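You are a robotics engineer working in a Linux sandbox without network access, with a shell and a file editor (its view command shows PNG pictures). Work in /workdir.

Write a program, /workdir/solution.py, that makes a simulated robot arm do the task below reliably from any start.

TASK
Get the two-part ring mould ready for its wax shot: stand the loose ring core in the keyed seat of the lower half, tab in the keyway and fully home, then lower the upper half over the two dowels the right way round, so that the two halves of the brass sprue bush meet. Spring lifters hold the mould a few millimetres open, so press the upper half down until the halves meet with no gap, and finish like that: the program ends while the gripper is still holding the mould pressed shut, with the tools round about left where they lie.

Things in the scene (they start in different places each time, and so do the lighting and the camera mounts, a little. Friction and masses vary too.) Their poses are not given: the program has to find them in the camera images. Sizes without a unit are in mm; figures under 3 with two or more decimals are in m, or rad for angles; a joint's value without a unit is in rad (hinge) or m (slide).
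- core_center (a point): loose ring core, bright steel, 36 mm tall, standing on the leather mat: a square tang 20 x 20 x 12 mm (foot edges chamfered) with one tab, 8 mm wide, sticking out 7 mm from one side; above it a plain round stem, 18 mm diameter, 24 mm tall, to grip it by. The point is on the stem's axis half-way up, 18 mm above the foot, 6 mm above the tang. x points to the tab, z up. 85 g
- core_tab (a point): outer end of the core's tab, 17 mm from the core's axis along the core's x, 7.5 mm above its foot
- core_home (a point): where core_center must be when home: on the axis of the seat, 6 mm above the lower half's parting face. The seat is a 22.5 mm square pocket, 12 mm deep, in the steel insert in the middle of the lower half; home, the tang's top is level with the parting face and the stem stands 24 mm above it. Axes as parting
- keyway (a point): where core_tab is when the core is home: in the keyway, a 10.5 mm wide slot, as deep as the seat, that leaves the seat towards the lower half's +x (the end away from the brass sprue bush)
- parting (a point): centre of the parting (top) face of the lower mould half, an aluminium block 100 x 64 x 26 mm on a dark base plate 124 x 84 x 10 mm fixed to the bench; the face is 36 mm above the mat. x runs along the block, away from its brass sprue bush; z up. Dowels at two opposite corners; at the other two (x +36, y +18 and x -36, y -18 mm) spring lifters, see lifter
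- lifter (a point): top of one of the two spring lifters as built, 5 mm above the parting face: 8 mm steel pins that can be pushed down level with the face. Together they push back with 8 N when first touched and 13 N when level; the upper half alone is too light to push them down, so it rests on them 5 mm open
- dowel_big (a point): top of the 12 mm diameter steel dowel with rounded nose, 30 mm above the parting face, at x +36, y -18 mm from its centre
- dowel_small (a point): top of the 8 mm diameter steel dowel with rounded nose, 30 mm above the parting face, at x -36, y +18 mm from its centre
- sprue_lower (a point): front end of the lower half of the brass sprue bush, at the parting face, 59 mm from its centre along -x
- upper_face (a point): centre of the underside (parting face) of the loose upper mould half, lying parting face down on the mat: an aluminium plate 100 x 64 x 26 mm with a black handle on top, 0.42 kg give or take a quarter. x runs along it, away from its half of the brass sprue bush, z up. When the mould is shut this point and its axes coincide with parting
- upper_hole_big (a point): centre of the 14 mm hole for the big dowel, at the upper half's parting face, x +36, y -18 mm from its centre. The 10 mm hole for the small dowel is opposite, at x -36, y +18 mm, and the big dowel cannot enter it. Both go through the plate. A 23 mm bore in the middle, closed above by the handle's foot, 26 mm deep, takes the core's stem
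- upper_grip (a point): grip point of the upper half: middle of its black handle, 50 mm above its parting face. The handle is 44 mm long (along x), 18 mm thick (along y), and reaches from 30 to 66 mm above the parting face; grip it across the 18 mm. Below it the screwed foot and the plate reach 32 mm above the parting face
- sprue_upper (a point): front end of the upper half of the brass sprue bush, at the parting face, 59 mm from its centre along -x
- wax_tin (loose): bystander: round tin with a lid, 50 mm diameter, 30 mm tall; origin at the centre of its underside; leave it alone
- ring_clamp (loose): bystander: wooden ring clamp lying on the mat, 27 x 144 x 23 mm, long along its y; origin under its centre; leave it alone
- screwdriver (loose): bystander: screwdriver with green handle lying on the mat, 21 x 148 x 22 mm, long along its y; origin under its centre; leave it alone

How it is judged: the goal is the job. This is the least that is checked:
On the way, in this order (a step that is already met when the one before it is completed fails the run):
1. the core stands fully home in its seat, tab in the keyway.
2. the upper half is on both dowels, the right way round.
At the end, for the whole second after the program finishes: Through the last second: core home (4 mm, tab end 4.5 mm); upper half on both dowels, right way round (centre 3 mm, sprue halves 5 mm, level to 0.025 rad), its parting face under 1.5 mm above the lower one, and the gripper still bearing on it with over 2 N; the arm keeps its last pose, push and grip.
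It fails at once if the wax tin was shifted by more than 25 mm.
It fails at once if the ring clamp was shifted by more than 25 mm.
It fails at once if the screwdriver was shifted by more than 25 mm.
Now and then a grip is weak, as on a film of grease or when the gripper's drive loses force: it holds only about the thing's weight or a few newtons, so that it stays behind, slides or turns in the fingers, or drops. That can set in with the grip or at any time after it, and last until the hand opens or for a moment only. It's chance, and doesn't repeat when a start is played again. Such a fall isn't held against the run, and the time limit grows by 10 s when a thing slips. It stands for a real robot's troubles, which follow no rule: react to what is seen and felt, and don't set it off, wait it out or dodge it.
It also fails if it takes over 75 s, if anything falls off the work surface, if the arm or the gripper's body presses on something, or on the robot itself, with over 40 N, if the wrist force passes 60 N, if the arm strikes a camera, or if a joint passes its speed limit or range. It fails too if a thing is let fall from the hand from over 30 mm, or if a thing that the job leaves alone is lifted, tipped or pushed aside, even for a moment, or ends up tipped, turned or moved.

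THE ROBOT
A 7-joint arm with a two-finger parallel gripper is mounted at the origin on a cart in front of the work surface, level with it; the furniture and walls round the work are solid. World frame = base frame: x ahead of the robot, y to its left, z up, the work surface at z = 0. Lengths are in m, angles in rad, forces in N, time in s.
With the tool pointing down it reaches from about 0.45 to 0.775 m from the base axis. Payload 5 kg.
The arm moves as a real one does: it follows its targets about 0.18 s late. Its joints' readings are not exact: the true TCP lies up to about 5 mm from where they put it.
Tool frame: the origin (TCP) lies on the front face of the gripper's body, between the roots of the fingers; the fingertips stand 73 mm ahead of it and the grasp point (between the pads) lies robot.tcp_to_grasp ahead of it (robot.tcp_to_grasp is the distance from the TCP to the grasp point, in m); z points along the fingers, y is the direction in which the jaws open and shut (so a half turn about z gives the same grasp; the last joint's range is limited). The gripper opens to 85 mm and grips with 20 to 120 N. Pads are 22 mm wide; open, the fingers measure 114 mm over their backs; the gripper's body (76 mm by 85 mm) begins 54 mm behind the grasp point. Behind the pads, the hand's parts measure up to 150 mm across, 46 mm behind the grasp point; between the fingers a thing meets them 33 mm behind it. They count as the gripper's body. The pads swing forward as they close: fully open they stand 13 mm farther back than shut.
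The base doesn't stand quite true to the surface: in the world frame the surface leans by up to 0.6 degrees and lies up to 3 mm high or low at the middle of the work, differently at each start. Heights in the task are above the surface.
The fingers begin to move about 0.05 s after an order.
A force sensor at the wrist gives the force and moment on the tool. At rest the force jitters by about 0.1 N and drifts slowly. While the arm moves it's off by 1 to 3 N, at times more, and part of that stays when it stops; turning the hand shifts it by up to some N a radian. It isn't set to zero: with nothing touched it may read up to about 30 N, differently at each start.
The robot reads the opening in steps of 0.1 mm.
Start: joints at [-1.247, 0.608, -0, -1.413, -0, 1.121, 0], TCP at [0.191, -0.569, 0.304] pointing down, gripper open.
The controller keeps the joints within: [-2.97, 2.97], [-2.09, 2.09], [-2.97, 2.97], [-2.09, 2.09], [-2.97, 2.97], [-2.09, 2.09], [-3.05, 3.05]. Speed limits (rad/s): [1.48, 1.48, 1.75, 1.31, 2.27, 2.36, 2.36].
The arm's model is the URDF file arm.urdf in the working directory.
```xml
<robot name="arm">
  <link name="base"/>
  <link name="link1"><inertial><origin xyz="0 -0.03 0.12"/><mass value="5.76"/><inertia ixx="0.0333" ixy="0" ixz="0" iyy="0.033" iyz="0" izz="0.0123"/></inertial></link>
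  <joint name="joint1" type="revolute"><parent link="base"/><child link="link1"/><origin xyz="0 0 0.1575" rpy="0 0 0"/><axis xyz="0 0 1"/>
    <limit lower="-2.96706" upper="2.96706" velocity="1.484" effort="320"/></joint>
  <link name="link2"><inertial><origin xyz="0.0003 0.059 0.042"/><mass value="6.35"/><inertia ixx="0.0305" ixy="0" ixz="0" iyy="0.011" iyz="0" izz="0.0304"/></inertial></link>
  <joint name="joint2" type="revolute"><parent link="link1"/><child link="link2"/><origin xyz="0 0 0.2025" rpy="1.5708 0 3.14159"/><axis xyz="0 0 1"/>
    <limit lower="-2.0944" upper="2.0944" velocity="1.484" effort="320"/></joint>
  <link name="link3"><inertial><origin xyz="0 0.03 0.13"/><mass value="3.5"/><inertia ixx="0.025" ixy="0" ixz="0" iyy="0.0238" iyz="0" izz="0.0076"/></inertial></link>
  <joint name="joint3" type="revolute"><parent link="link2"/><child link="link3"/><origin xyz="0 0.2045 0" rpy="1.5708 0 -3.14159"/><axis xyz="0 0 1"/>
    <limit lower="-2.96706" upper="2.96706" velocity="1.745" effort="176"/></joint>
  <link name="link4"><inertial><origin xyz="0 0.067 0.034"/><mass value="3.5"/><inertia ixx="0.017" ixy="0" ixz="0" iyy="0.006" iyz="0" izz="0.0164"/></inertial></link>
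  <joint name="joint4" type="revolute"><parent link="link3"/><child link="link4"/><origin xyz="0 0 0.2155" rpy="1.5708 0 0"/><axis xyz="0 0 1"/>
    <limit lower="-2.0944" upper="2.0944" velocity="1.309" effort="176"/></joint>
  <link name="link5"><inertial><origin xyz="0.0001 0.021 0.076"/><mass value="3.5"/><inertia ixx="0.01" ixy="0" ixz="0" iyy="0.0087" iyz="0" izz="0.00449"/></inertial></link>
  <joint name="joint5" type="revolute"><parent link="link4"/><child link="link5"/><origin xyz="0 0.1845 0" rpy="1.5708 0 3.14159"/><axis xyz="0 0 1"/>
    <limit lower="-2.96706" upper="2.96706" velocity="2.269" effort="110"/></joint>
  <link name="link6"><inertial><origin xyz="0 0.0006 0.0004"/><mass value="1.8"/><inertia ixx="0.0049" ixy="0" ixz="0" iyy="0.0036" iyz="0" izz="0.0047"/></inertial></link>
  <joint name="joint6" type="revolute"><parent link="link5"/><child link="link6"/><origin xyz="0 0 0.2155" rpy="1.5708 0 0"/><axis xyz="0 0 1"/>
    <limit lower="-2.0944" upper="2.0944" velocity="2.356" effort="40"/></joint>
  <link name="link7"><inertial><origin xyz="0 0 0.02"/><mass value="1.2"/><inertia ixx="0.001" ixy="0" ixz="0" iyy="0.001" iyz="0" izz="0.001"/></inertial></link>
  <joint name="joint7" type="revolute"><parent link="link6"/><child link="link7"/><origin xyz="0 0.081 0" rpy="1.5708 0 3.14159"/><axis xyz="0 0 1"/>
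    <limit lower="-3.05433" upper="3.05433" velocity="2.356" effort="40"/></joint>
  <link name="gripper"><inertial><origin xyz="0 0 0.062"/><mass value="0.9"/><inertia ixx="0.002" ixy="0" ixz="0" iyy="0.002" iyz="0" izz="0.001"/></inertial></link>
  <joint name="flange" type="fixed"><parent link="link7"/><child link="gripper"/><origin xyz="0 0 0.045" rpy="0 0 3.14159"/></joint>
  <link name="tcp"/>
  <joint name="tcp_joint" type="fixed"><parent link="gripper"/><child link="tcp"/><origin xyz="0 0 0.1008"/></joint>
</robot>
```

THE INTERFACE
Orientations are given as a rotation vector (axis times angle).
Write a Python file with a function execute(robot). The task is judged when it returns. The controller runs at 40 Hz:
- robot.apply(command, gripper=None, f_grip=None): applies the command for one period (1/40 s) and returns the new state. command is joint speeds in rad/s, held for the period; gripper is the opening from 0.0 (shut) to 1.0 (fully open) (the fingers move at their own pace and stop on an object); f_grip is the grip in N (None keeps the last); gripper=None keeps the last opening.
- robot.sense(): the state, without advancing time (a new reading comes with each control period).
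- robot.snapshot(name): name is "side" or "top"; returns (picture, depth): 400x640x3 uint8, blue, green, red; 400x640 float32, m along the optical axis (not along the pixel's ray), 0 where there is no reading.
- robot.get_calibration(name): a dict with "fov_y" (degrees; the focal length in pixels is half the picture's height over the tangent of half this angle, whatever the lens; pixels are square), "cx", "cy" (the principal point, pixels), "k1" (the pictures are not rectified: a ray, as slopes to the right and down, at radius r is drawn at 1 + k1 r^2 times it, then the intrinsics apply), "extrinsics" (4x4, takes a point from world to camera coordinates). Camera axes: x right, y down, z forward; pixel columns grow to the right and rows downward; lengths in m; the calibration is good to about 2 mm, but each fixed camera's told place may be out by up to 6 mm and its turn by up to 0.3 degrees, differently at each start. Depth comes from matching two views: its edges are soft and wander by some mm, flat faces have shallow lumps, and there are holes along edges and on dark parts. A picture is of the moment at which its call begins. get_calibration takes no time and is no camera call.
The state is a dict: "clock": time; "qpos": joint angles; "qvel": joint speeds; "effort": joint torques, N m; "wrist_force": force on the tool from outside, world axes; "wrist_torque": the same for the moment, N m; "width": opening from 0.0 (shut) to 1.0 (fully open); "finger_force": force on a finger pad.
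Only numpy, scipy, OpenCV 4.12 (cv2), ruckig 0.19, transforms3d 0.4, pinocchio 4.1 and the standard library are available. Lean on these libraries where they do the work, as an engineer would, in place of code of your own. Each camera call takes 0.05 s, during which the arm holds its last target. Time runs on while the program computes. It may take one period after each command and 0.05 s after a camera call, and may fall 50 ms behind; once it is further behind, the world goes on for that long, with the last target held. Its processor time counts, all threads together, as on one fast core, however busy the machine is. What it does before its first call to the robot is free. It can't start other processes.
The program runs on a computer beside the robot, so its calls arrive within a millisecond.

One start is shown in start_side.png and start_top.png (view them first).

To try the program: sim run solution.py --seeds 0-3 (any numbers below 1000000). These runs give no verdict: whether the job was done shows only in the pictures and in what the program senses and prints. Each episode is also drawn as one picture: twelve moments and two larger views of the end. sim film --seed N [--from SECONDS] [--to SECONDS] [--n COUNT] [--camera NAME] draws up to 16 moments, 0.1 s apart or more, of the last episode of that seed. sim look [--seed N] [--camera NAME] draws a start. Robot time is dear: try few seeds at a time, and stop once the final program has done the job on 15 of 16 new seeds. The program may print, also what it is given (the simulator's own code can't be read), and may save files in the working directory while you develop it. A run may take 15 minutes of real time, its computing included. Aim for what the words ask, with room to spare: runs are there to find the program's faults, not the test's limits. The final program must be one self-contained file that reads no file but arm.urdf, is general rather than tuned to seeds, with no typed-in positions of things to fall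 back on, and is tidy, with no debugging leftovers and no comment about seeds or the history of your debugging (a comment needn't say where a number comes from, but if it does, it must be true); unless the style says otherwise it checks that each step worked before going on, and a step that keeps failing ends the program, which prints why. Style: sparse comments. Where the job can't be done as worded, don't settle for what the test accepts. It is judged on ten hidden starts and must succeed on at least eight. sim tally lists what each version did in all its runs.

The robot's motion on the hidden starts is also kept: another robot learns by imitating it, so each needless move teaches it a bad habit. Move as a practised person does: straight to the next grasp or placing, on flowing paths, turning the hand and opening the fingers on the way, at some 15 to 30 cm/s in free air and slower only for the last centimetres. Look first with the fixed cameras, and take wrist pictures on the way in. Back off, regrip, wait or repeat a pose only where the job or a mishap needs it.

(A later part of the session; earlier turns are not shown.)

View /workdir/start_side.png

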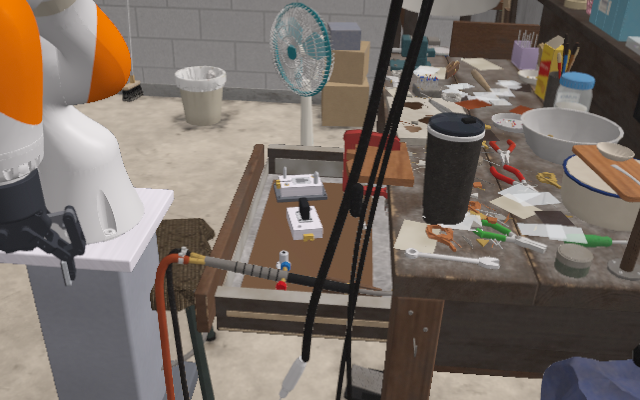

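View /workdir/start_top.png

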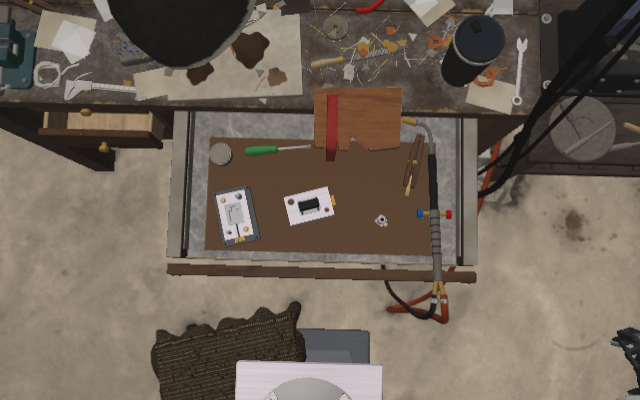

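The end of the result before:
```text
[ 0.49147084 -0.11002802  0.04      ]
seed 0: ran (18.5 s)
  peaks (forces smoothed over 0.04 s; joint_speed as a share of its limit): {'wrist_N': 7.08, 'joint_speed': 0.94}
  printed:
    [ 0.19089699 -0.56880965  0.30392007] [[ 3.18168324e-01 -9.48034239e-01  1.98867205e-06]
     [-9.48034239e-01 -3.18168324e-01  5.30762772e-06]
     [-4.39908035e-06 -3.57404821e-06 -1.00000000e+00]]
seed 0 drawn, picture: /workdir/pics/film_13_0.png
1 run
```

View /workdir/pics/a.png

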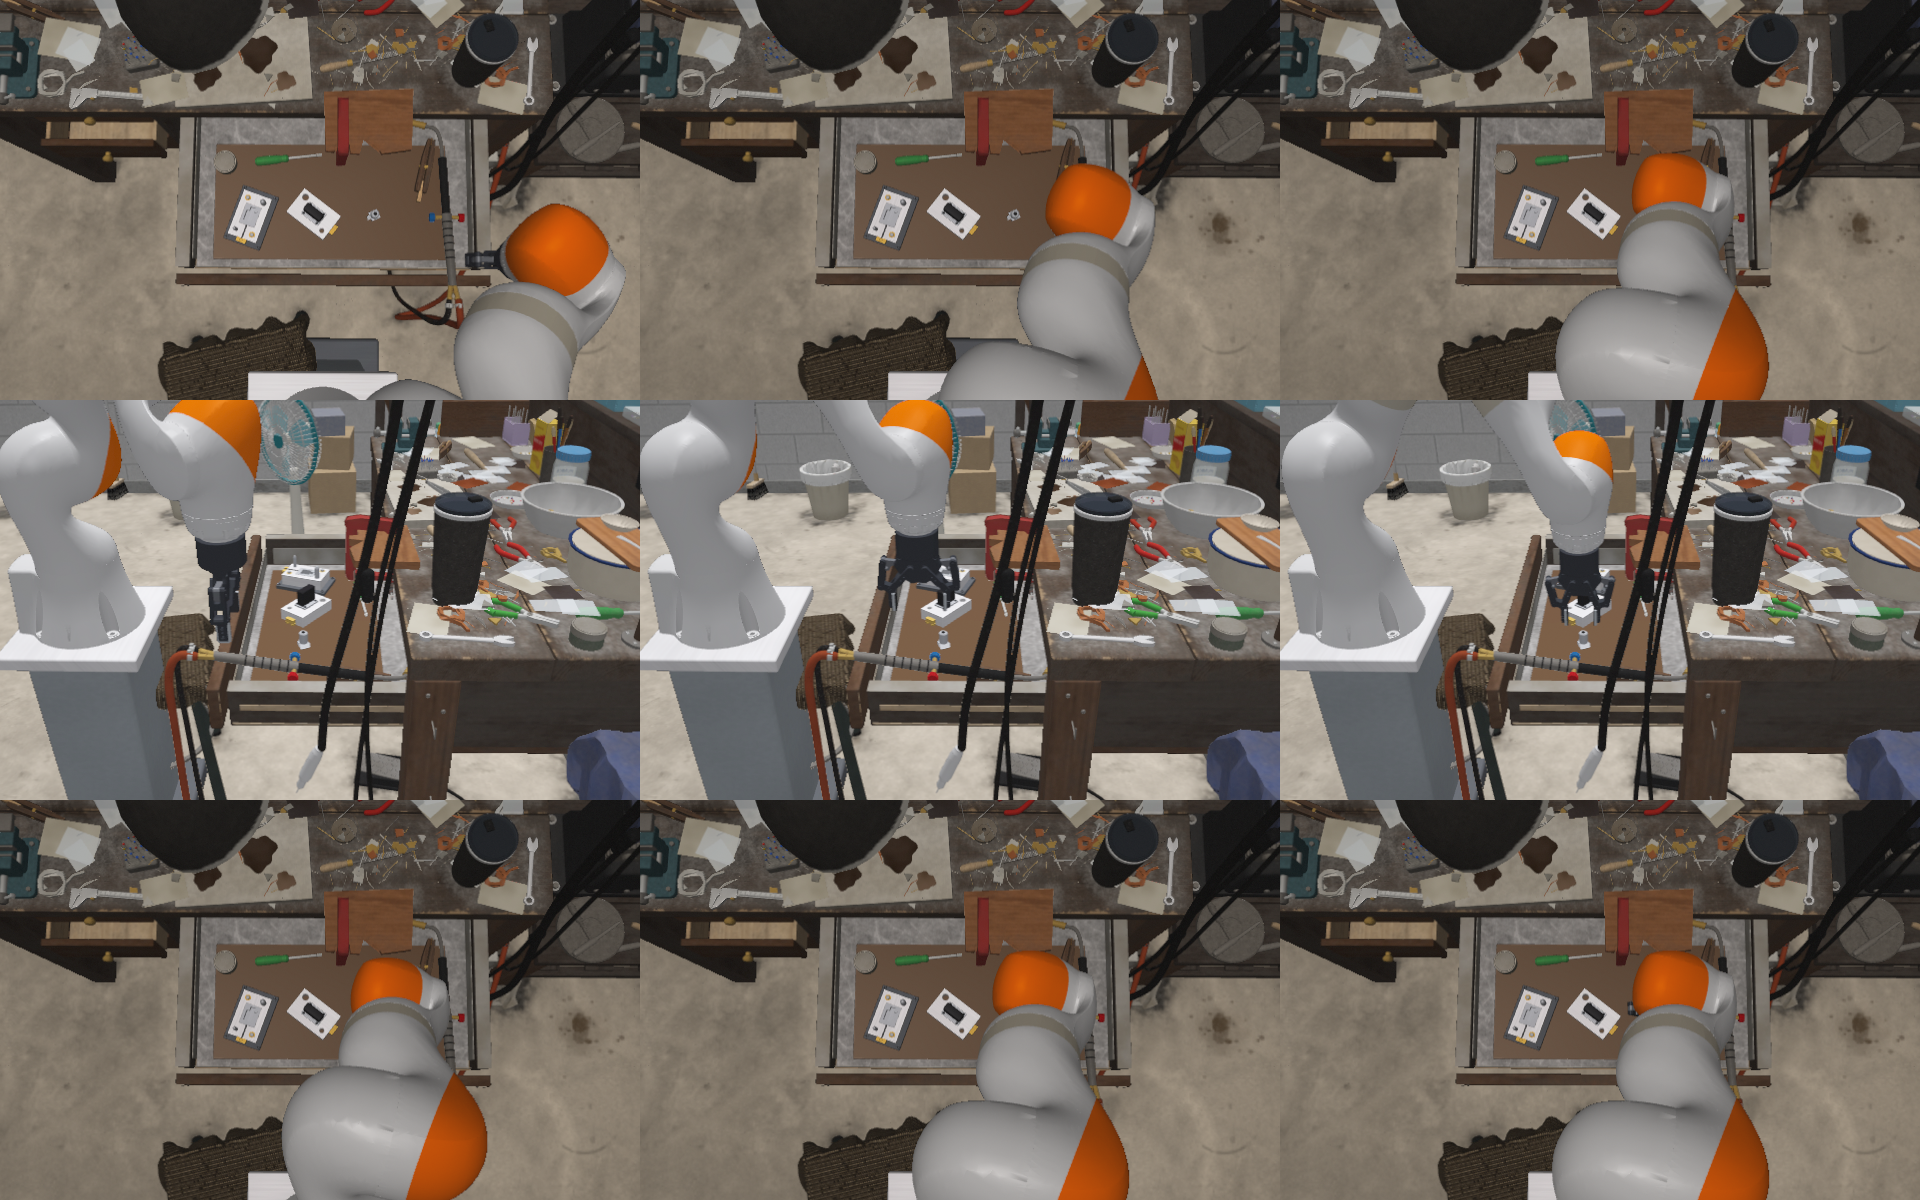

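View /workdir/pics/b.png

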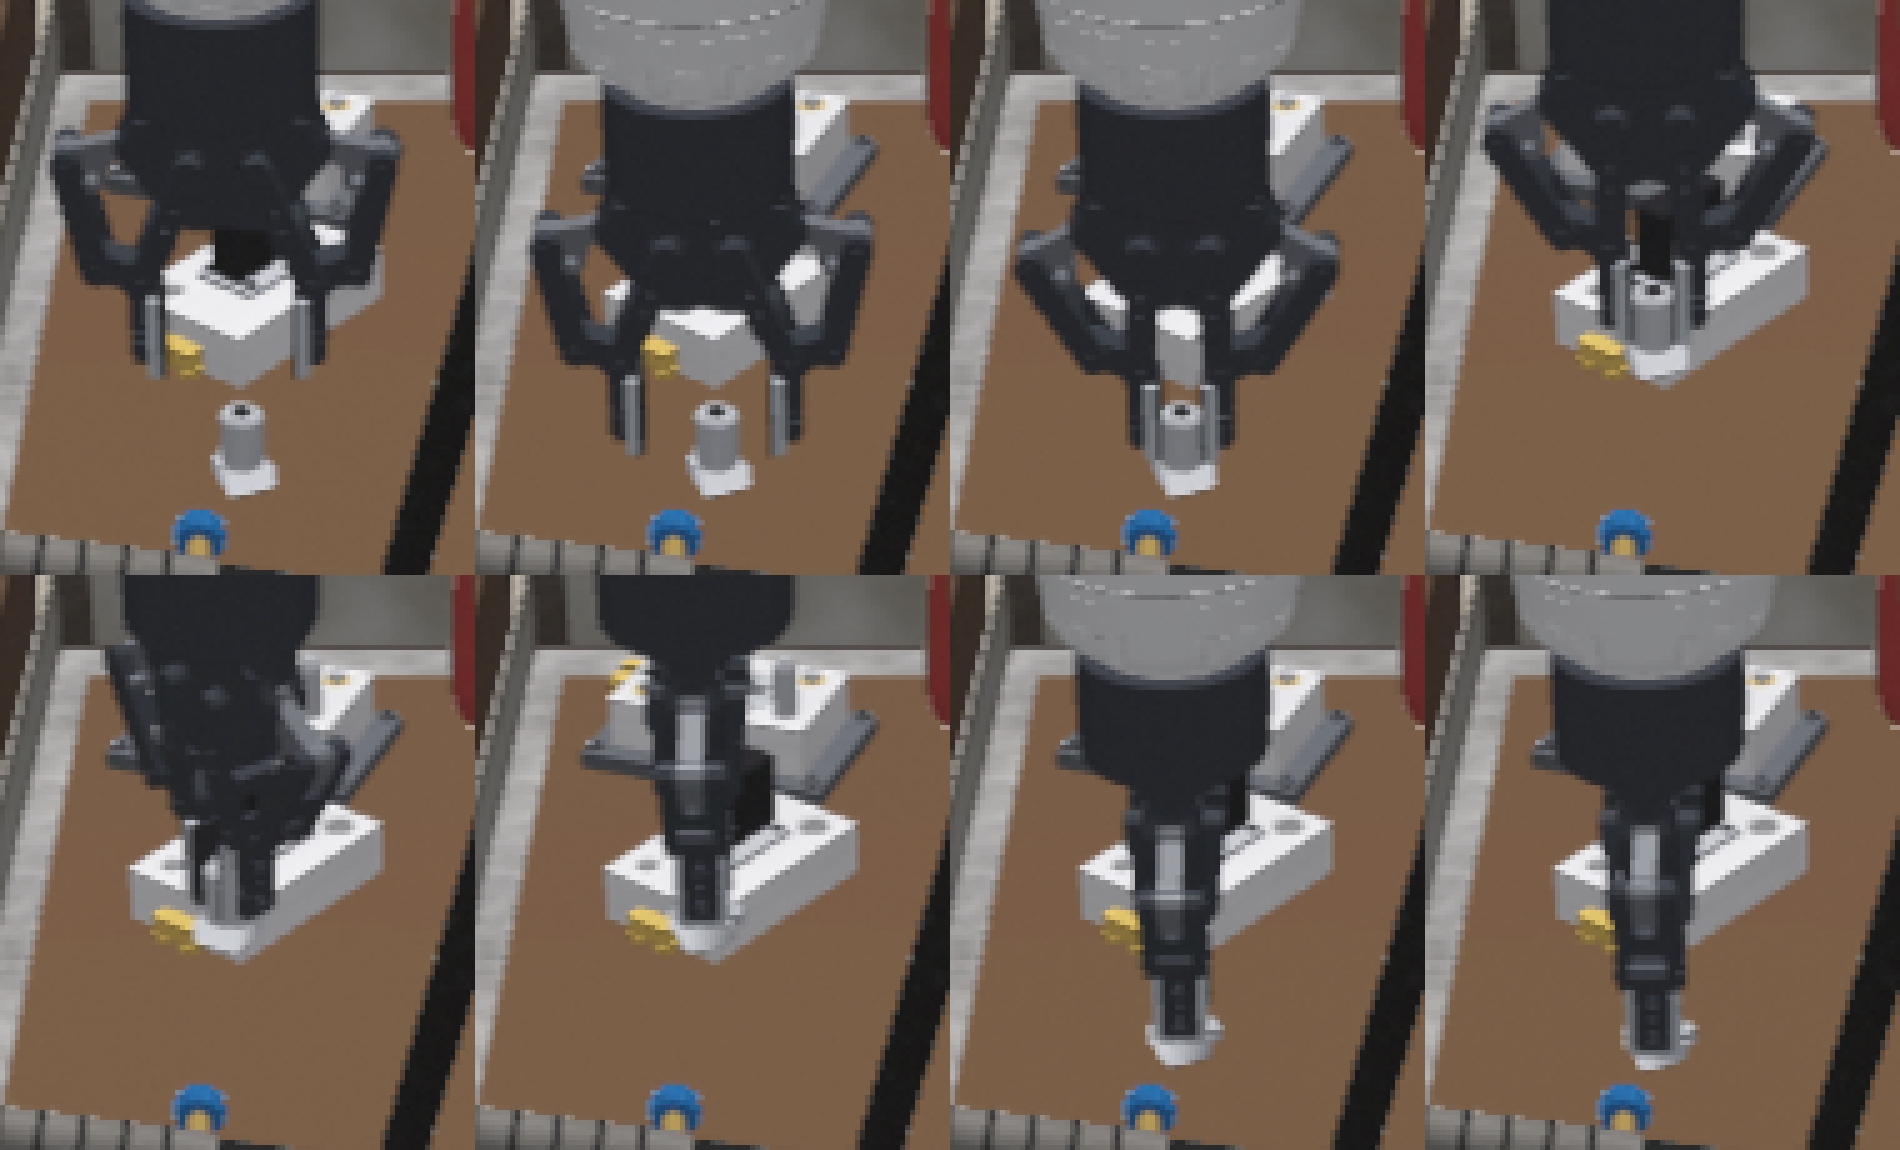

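```bash
cd /workdir; python3 - <<'E'
import pickle,numpy as np,cv2
np.set_printoptions(precision=3,suppress=True,linewidth=200)
log,pics=pickle.load(open('/workdir/data/p1.pkl','rb'))
for i in list(range(0,268,12))+list(range(268,430,3))+list(range(430,len(log),10)):
    c,q,p,s=log[i];print(i,round(s['clock'],3),(c[:3]*1e3).round(1),((p-c[:3])*1e3).round(2),s['wrist_force'].round(1),s['wrist_torque'],round(s['width']*85,1),round(s['finger_force'],1))
D=[pickle.load(open(f'data/s{i}.pkl','rb')) for i in range(12)]
t=[cv2.resize(D[i]['side'][0][0][145:260,265:340],None,fx=8,fy=8,interpolation=0) for i in (0,1,5)]
cv2.imwrite('pics/a.png',np.hstack(t))
E
```

View /workdir/pics/a.png

View /workdir/pics/film_13_0.png

```text
0 0.125 [ 190.9 -568.8  303.9] [-0. -0.  0.] [ 2.2  4.  -6.7] [ 0.132 -0.019  0.035] 85.0 0.0
12 0.425 [ 197.2 -560.9  302.1] [-4.88 -6.14  1.38] [ 1.4  3.5 -6.3] [0.09  0.014 0.04 ] 85.0 0.0
24 0.725 [ 224.9 -525.8  294.2] [-17.57 -22.41   5.02] [ 0.9  2.4 -6.8] [0.111 0.018 0.039] 85.0 0.0
36 1.025 [ 272.2 -466.1  280.7] [-27.72 -36.1    8.07] [ 3.6  4.1 -6.7] [ 0.139 -0.012  0.063] 85.0 0.0
48 1.325 [ 324.  -400.7  266. ] [-28.97 -38.25   8.52] [ 1.8  3.7 -7.2] [ 0.166 -0.062  0.021] 85.0 0.0
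60 1.625 [ 362.8 -351.7  254.9] [-20.82 -27.52   6.12] [ 3.3  4.4 -5.9] [ 0.209 -0.098  0.03 ] 85.0 0.0
72 1.925 [ 378.9 -331.4  250.3] [ -7.98 -10.49   2.35] [ 4.   3.8 -7.1] [ 0.191 -0.145  0.016] 85.0 0.0
84 2.225 [ 380. -330.  250.] [-0.7  -0.92  0.21] [ 2.4  3.1 -6.8] [ 0.169 -0.114  0.005] 85.0 0.0
96 2.525 [ 380. -330.  250.] [-0.04 -0.05  0.01] [ 2.5  2.7 -7. ] [ 0.17  -0.1    0.018] 85.0 0.0
108 2.925 [ 380.8 -328.3  249.4] [-0.74 -1.47  0.52] [ 2.8  2.6 -7. ] [ 0.166 -0.104  0.014] 85.0 0.0
120 3.225 [ 388.2 -313.6  244.1] [-4.85 -9.75  3.47] [ 2.5  1.8 -6.5] [ 0.142 -0.09   0.001] 85.0 0.0
132 3.525 [ 403.7 -282.5  233. ] [ -9.33 -18.98   6.74] [ 3.1  2.7 -7.3] [ 0.153 -0.081  0.021] 85.0 0.0
144 3.825 [ 423.1 -243.8  219.2] [-11.07 -22.75   8.07] [ 3.6  3.1 -6.6] [ 0.176 -0.085  0.03 ] 85.0 0.0
156 4.125 [ 439.7 -210.6  207.3] [ -9.11 -18.78   6.67] [ 2.7  2.8 -7.3] [ 0.169 -0.048  0.034] 85.0 0.0
168 4.425 [ 448.5 -192.9  201. ] [-4.58 -9.38  3.34] [ 2.1  4.3 -7.1] [ 0.176 -0.044  0.038] 85.0 0.0
180 4.725 [ 450. -190.  200.] [-0.7 -1.4  0.5] [ 2.6  4.2 -6.9] [ 0.167 -0.044  0.037] 85.0 0.0
192 5.025 [ 450. -190.  200.] [-0.04 -0.07  0.03] [ 2.2  4.  -7. ] [ 0.17  -0.014  0.039] 85.0 0.0
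204 5.425 [ 450.3 -189.3  199.3] [-0.31 -0.73  0.65] [ 2.2  3.8 -6.8] [ 0.142 -0.02   0.048] 76.2 0.0
216 5.725 [ 458.  -171.1  183.1] [ -5.13 -12.36  11.03] [ 2.5  2.9 -5.8] [ 0.118 -0.005  0.035] 51.0 0.0
228 6.025 [ 472.8 -136.2  151.7] [ -8.31 -20.41  18.21] [ 2.3  4.1 -6. ] [ 0.141 -0.013  0.044] 51.0 0.0
240 6.325 [ 482.2 -113.9  131.7] [ -4.64 -11.44  10.24] [ 2.   4.  -6.5] [ 0.188 -0.026  0.048] 51.0 0.0
252 6.625 [ 483. -112.  130.] [-0.48 -1.09  1.  ] [ 2.1  4.2 -6.8] [ 0.159 -0.038  0.043] 51.0 0.0
264 6.925 [ 483. -112.  130.] [-0.02 -0.05  0.05] [ 2.2  4.2 -6.9] [ 0.154 -0.023  0.036] 51.0 0.0
268 7.125 [ 483. -112.  130.] [-0.   -0.01  0.02] [ 2.2  3.9 -6.9] [ 0.171 -0.02   0.034] 51.0 0.0
271 7.2 [ 483.  -112.   129.4] [-0.   -0.    0.59] [ 2.2  4.2 -6.9] [ 0.156 -0.014  0.037] 51.0 0.0
274 7.275 [ 483.  -112.   127.3] [ 0.01 -0.01  2.5 ] [ 2.3  4.1 -6.8] [ 0.159 -0.003  0.056] 51.0 0.0
277 7.35 [ 483.  -112.   123.3] [ 0.03 -0.01  5.56] [ 2.6  4.1 -6.1] [ 0.152 -0.025  0.054] 51.0 0.0
280 7.425 [ 483.  -112.   117.9] [ 0.06 -0.02  8.96] [ 2.1  4.2 -6.3] [ 0.154 -0.029  0.039] 51.0 0.0
283 7.5 [ 483.  -112.   111.5] [ 0.08 -0.02 11.82] [ 2.3  4.1 -6.1] [ 0.149 -0.028  0.039] 51.0 0.0
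286 7.575 [ 483.  -112.   105.1] [ 0.09 -0.02 13.42] [ 2.6  4.3 -6.8] [ 0.173 -0.043  0.041] 51.0 0.0
289 7.65 [ 483.  -112.    99.7] [ 0.08 -0.02 13.36] [ 2.   3.8 -6.8] [ 0.151 -0.033  0.041] 51.0 0.0
292 7.725 [ 483.  -112.    95.7] [ 0.06 -0.01 11.63] [ 2.   4.3 -7.3] [ 0.156 -0.007  0.046] 51.0 0.0
295 7.8 [ 483.  -112.    93.6] [ 0.03 -0.01  8.66] [ 2.6  4.4 -7.1] [ 0.153 -0.023  0.043] 51.0 0.0
298 7.875 [ 483. -112.   93.] [-0.01  0.    5.28] [ 2.5  4.4 -7.1] [ 0.144 -0.039  0.052] 51.0 0.0
301 7.95 [ 483. -112.   93.] [-0.03  0.01  2.73] [ 2.3  4.2 -7.1] [ 0.171 -0.03   0.034] 51.0 0.0
304 8.025 [ 483. -112.   93.] [-0.03  0.01  1.33] [ 2.4  3.9 -7.1] [ 0.135 -0.025  0.033] 51.0 0.0
307 8.1 [ 483. -112.   93.] [-0.02  0.01  0.63] [ 2.6  4.3 -6.6] [ 0.161 -0.017  0.052] 51.0 0.0
310 8.175 [ 483. -112.   93.] [-0.01  0.    0.3 ] [ 2.4  4.2 -6.7] [ 0.159 -0.025  0.044] 51.0 0.0
313 8.25 [ 483. -112.   93.] [-0.01  0.    0.14] [ 2.4  3.9 -6.6] [ 0.135 -0.015  0.036] 51.0 0.0
316 8.325 [ 483. -112.   93.] [-0.    0.    0.07] [ 2.4  3.8 -6.7] [ 0.164 -0.035  0.039] 51.0 0.0
319 8.4 [ 483. -112.   93.] [-0.   -0.    0.03] [ 2.4  3.9 -6.7] [ 0.162 -0.026  0.061] 51.0 0.0
322 8.575 [ 483. -112.   93.] [-0.   -0.    0.01] [ 2.4  3.9 -6.8] [ 0.166 -0.035  0.022] 48.6 0.0
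325 8.65 [ 483. -112.   93.] [-0. -0.  0.] [ 2.4  3.9 -6.8] [ 0.156 -0.026  0.051] 37.8 0.0
328 8.725 [ 483. -112.   93.] [-0.  0.  0.] [ 2.4  4.  -6.7] [ 0.149 -0.022  0.048] 26.6 0.0
331 8.8 [ 483. -112.   93.] [ 0.01 -0.    0.03] [0.9 4.2 7. ] [0.19  0.499 0.038] 16.2 42.0
334 8.875 [ 483. -112.   93.] [ 0.04 -0.01  0.12] [1.  4.2 0. ] [0.208 0.287 0.039] 16.2 39.9
337 8.95 [ 483. -112.   93.] [ 0.04 -0.01  0.12] [0.9 4.4 0.3] [0.205 0.275 0.042] 16.2 39.9
340 9.025 [ 483. -112.   93.] [ 0.04 -0.01  0.12] [1.1 4.3 0.2] [0.193 0.275 0.04 ] 16.2 39.9
343 9.1 [ 483. -112.   93.] [ 0.03 -0.01  0.12] [1.  4.5 0.2] [0.224 0.271 0.028] 16.2 39.9
346 9.175 [ 483. -112.   93.] [ 0.04 -0.02  0.12] [1.  4.3 0.3] [0.196 0.282 0.051] 16.2 39.9
349 9.25 [ 483. -112.   93.] [ 0.04 -0.02  0.12] [1.  4.3 0.3] [0.197 0.266 0.038] 16.2 39.9
352 9.325 [ 483. -112.   93.] [ 0.04 -0.01  0.12] [1.  4.4 0.2] [0.21  0.295 0.039] 16.2 39.9
355 9.4 [ 483. -112.   93.] [ 0.04 -0.02  0.12] [1.2 4.2 0.2] [0.208 0.263 0.047] 16.2 39.9
358 9.475 [ 483. -112.   93.] [ 0.04 -0.01  0.12] [1.1 4.4 0.3] [0.211 0.282 0.039] 16.2 39.9
361 9.55 [ 483. -112.   93.] [ 0.04 -0.01  0.12] [1.  4.3 0.3] [0.207 0.295 0.038] 16.2 39.9
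364 9.625 [ 483. -112.   93.] [ 0.04 -0.02  0.12] [1.1 4.4 0.4] [0.207 0.308 0.036] 16.2 39.9
367 9.7 [ 483. -112.   93.] [ 0.04 -0.01  0.12] [1.  4.2 0.4] [0.21  0.275 0.048] 16.2 39.9
370 9.775 [ 483. -112.   93.] [ 0.04 -0.01  0.12] [0.9 4.3 0.4] [0.216 0.29  0.036] 16.2 39.9
373 9.95 [ 483.  -112.    93.1] [ 0.04 -0.01 -0.01] [1.1 4.3 0.3] [0.215 0.287 0.039] 16.2 39.9
376 10.025 [ 483.  -112.    94.7] [ 0.   -0.01 -1.53] [ 1.4  4.4 -3.9] [0.21  0.172 0.034] 16.2 39.5
379 10.1 [ 483.  -112.    98.9] [-0.04  0.01 -5.26] [ 2.5  4.  -8.1] [ 0.184 -0.031  0.041] 16.2 39.1
382 10.175 [ 483.  -112.   105.9] [ -0.08   0.02 -10.33] [ 2.4  4.3 -8.4] [ 0.172 -0.006  0.041] 16.2 39.1
385 10.25 [ 483.  -112.   114.9] [ -0.09   0.02 -15.45] [ 1.7  4.2 -8.4] [ 0.165 -0.017  0.05 ] 16.2 39.1
388 10.325 [ 483.  -112.   124.8] [ -0.05   0.01 -19.31] [ 2.6  4.  -8.4] [ 0.158 -0.029  0.045] 16.2 39.1
391 10.4 [ 483.  -112.   134.3] [  0.02  -0.01 -20.96] [ 2.   4.4 -8. ] [ 0.157 -0.037  0.047] 16.2 39.1
394 10.475 [ 483.  -112.   142.1] [  0.09  -0.02 -19.97] [ 2.8  4.  -7.5] [ 0.171 -0.016  0.036] 16.2 39.1
397 10.55 [ 483.  -112.   147.2] [  0.15  -0.03 -16.56] [ 2.7  3.9 -6.9] [0.155 0.004 0.052] 16.2 39.1
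400 10.625 [ 483.  -112.   149.6] [  0.17  -0.04 -11.59] [ 2.8  3.6 -7. ] [ 0.161 -0.002  0.042] 16.2 39.1
403 10.7 [ 483. -112.  150.] [ 0.15 -0.04 -6.62] [ 2.9  3.8 -6.4] [ 0.163 -0.014  0.043] 16.2 39.1
406 10.775 [ 483. -112.  150.] [ 0.12 -0.03 -3.34] [ 2.   3.8 -7. ] [ 0.181 -0.014  0.039] 16.2 39.1
409 10.85 [ 483. -112.  150.] [ 0.07 -0.02 -1.62] [ 2.2  3.9 -7.6] [ 0.15  -0.018  0.041] 16.2 39.1
412 10.925 [ 483. -112.  150.] [ 0.03 -0.01 -0.78] [ 2.3  4.  -7.7] [ 0.163 -0.014  0.056] 16.2 39.1
415 11.0 [ 483. -112.  150.] [ 0.   -0.   -0.38] [ 2.5  4.1 -7.9] [ 0.165 -0.03   0.043] 16.2 39.1
418 11.075 [ 483. -112.  150.] [-0.01  0.   -0.19] [ 2.2  4.1 -8. ] [ 0.159 -0.035  0.043] 16.2 39.1
421 11.15 [ 483. -112.  150.] [-0.02  0.   -0.1 ] [ 2.3  4.1 -8.1] [ 0.155 -0.003  0.047] 16.2 39.1
424 11.325 [ 483. -112.  150.] [-0.02  0.   -0.03] [ 2.2  4.1 -7.9] [ 0.168 -0.027  0.029] 16.2 39.1
427 11.4 [ 483. -112.  150.] [-0.02  0.01 -0.03] [ 2.2  4.  -7.7] [ 0.152 -0.004  0.063] 16.2 39.1
430 11.475 [ 483. -112.  150.] [-0.02  0.   -0.02] [ 2.4  4.  -8.3] [ 0.151 -0.007  0.03 ] 16.2 39.1
440 11.725 [ 483. -112.  150.] [-0.02  0.   -0.02] [ 2.6  3.5 -7.2] [ 0.164 -0.031  0.044] 16.2 39.1
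450 11.975 [ 483. -112.  150.] [-0.02  0.   -0.02] [ 2.9  3.2 -8. ] [ 0.17  -0.04   0.057] 16.2 39.1
460 12.225 [ 483. -112.  150.] [-0.02  0.01 -0.02] [ 2.6  3.6 -7.4] [ 0.184 -0.064  0.04 ] 16.2 39.1
470 12.475 [ 483. -112.  150.] [-0.02  0.01 -0.02] [ 2.6  3.7 -7.6] [ 0.179 -0.063  0.038] 16.2 39.1
480 12.725 [ 483. -112.  150.] [-0.02  0.   -0.02] [ 2.8  3.7 -7.7] [ 0.18  -0.077  0.041] 16.2 39.1
490 13.075 [ 483. -112.  150.] [-0.02  0.   -0.02] [ 3.1  3.6 -7.9] [ 0.189 -0.088  0.046] 16.2 39.1
500 13.325 [ 483. -112.  150.] [-0.02  0.01 -0.02] [ 3.   3.  -7.9] [ 0.166 -0.079  0.043] 16.2 39.1
510 13.575 [ 483. -112.  150.] [-0.02  0.   -0.02] [ 2.8  3.  -8.1] [ 0.181 -0.086  0.033] 16.2 39.1
520 13.825 [ 483. -112.  150.] [-0.02  0.   -0.02] [ 2.2  2.8 -7.9] [ 0.194 -0.115  0.028] 16.2 39.1
530 14.075 [ 483. -112.  150.] [-0.02  0.   -0.02] [ 2.8  3.1 -7.7] [ 0.171 -0.126  0.025] 16.2 39.1
540 14.325 [ 483. -112.  150.] [-0.02  0.   -0.02] [ 2.7  3.  -7.9] [ 0.165 -0.141  0.005] 16.2 39.1
550 14.675 [ 483.  -112.   147.8] [-0.01 -0.    2.03] [ 2.7  2.9 -7.7] [ 0.162 -0.128  0.015] 16.2 39.1
560 14.925 [ 483.  -112.   130.1] [ 0.06 -0.02 12.62] [ 2.8  2.5 -7.4] [ 0.158 -0.097  0.023] 16.2 39.1
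570 15.175 [ 483.  -112.   105.9] [ 0.09 -0.02 16.3 ] [ 2.6  3.3 -7.3] [ 0.153 -0.103  0.01 ] 16.2 39.1
580 15.425 [ 483.  -112.    95.2] [-0.01  0.    7.02] [ 3.1  2.9 -7.9] [ 0.157 -0.103  0.011] 16.2 39.1
590 15.675 [ 483. -112.   95.] [-0.04  0.01  0.71] [ 3.1  2.8 -7.7] [ 0.145 -0.139 -0.003] 16.2 39.1
600 15.925 [ 483. -112.   95.] [-0.02  0.01  0.04] [ 2.8  3.  -7.7] [ 0.16  -0.121  0.024] 16.2 39.1
610 16.275 [ 483. -112.   95.] [-0. -0.  0.] [ 2.7  3.  -6.5] [ 0.168 -0.128  0.023] 33.2 0.0
620 16.525 [ 483. -112.   95.] [-0. -0.  0.] [ 2.7  3.1 -6.6] [ 0.168 -0.114  0.012] 42.4 0.0
630 16.775 [ 483. -112.   95.] [-0. -0. -0.] [ 2.8  3.  -6.7] [ 0.155 -0.113  0.013] 42.4 0.0
640 17.025 [ 483. -112.   95.] [-0. -0. -0.] [ 2.7  3.  -6.7] [ 0.166 -0.112  0.03 ] 42.4 0.0
```

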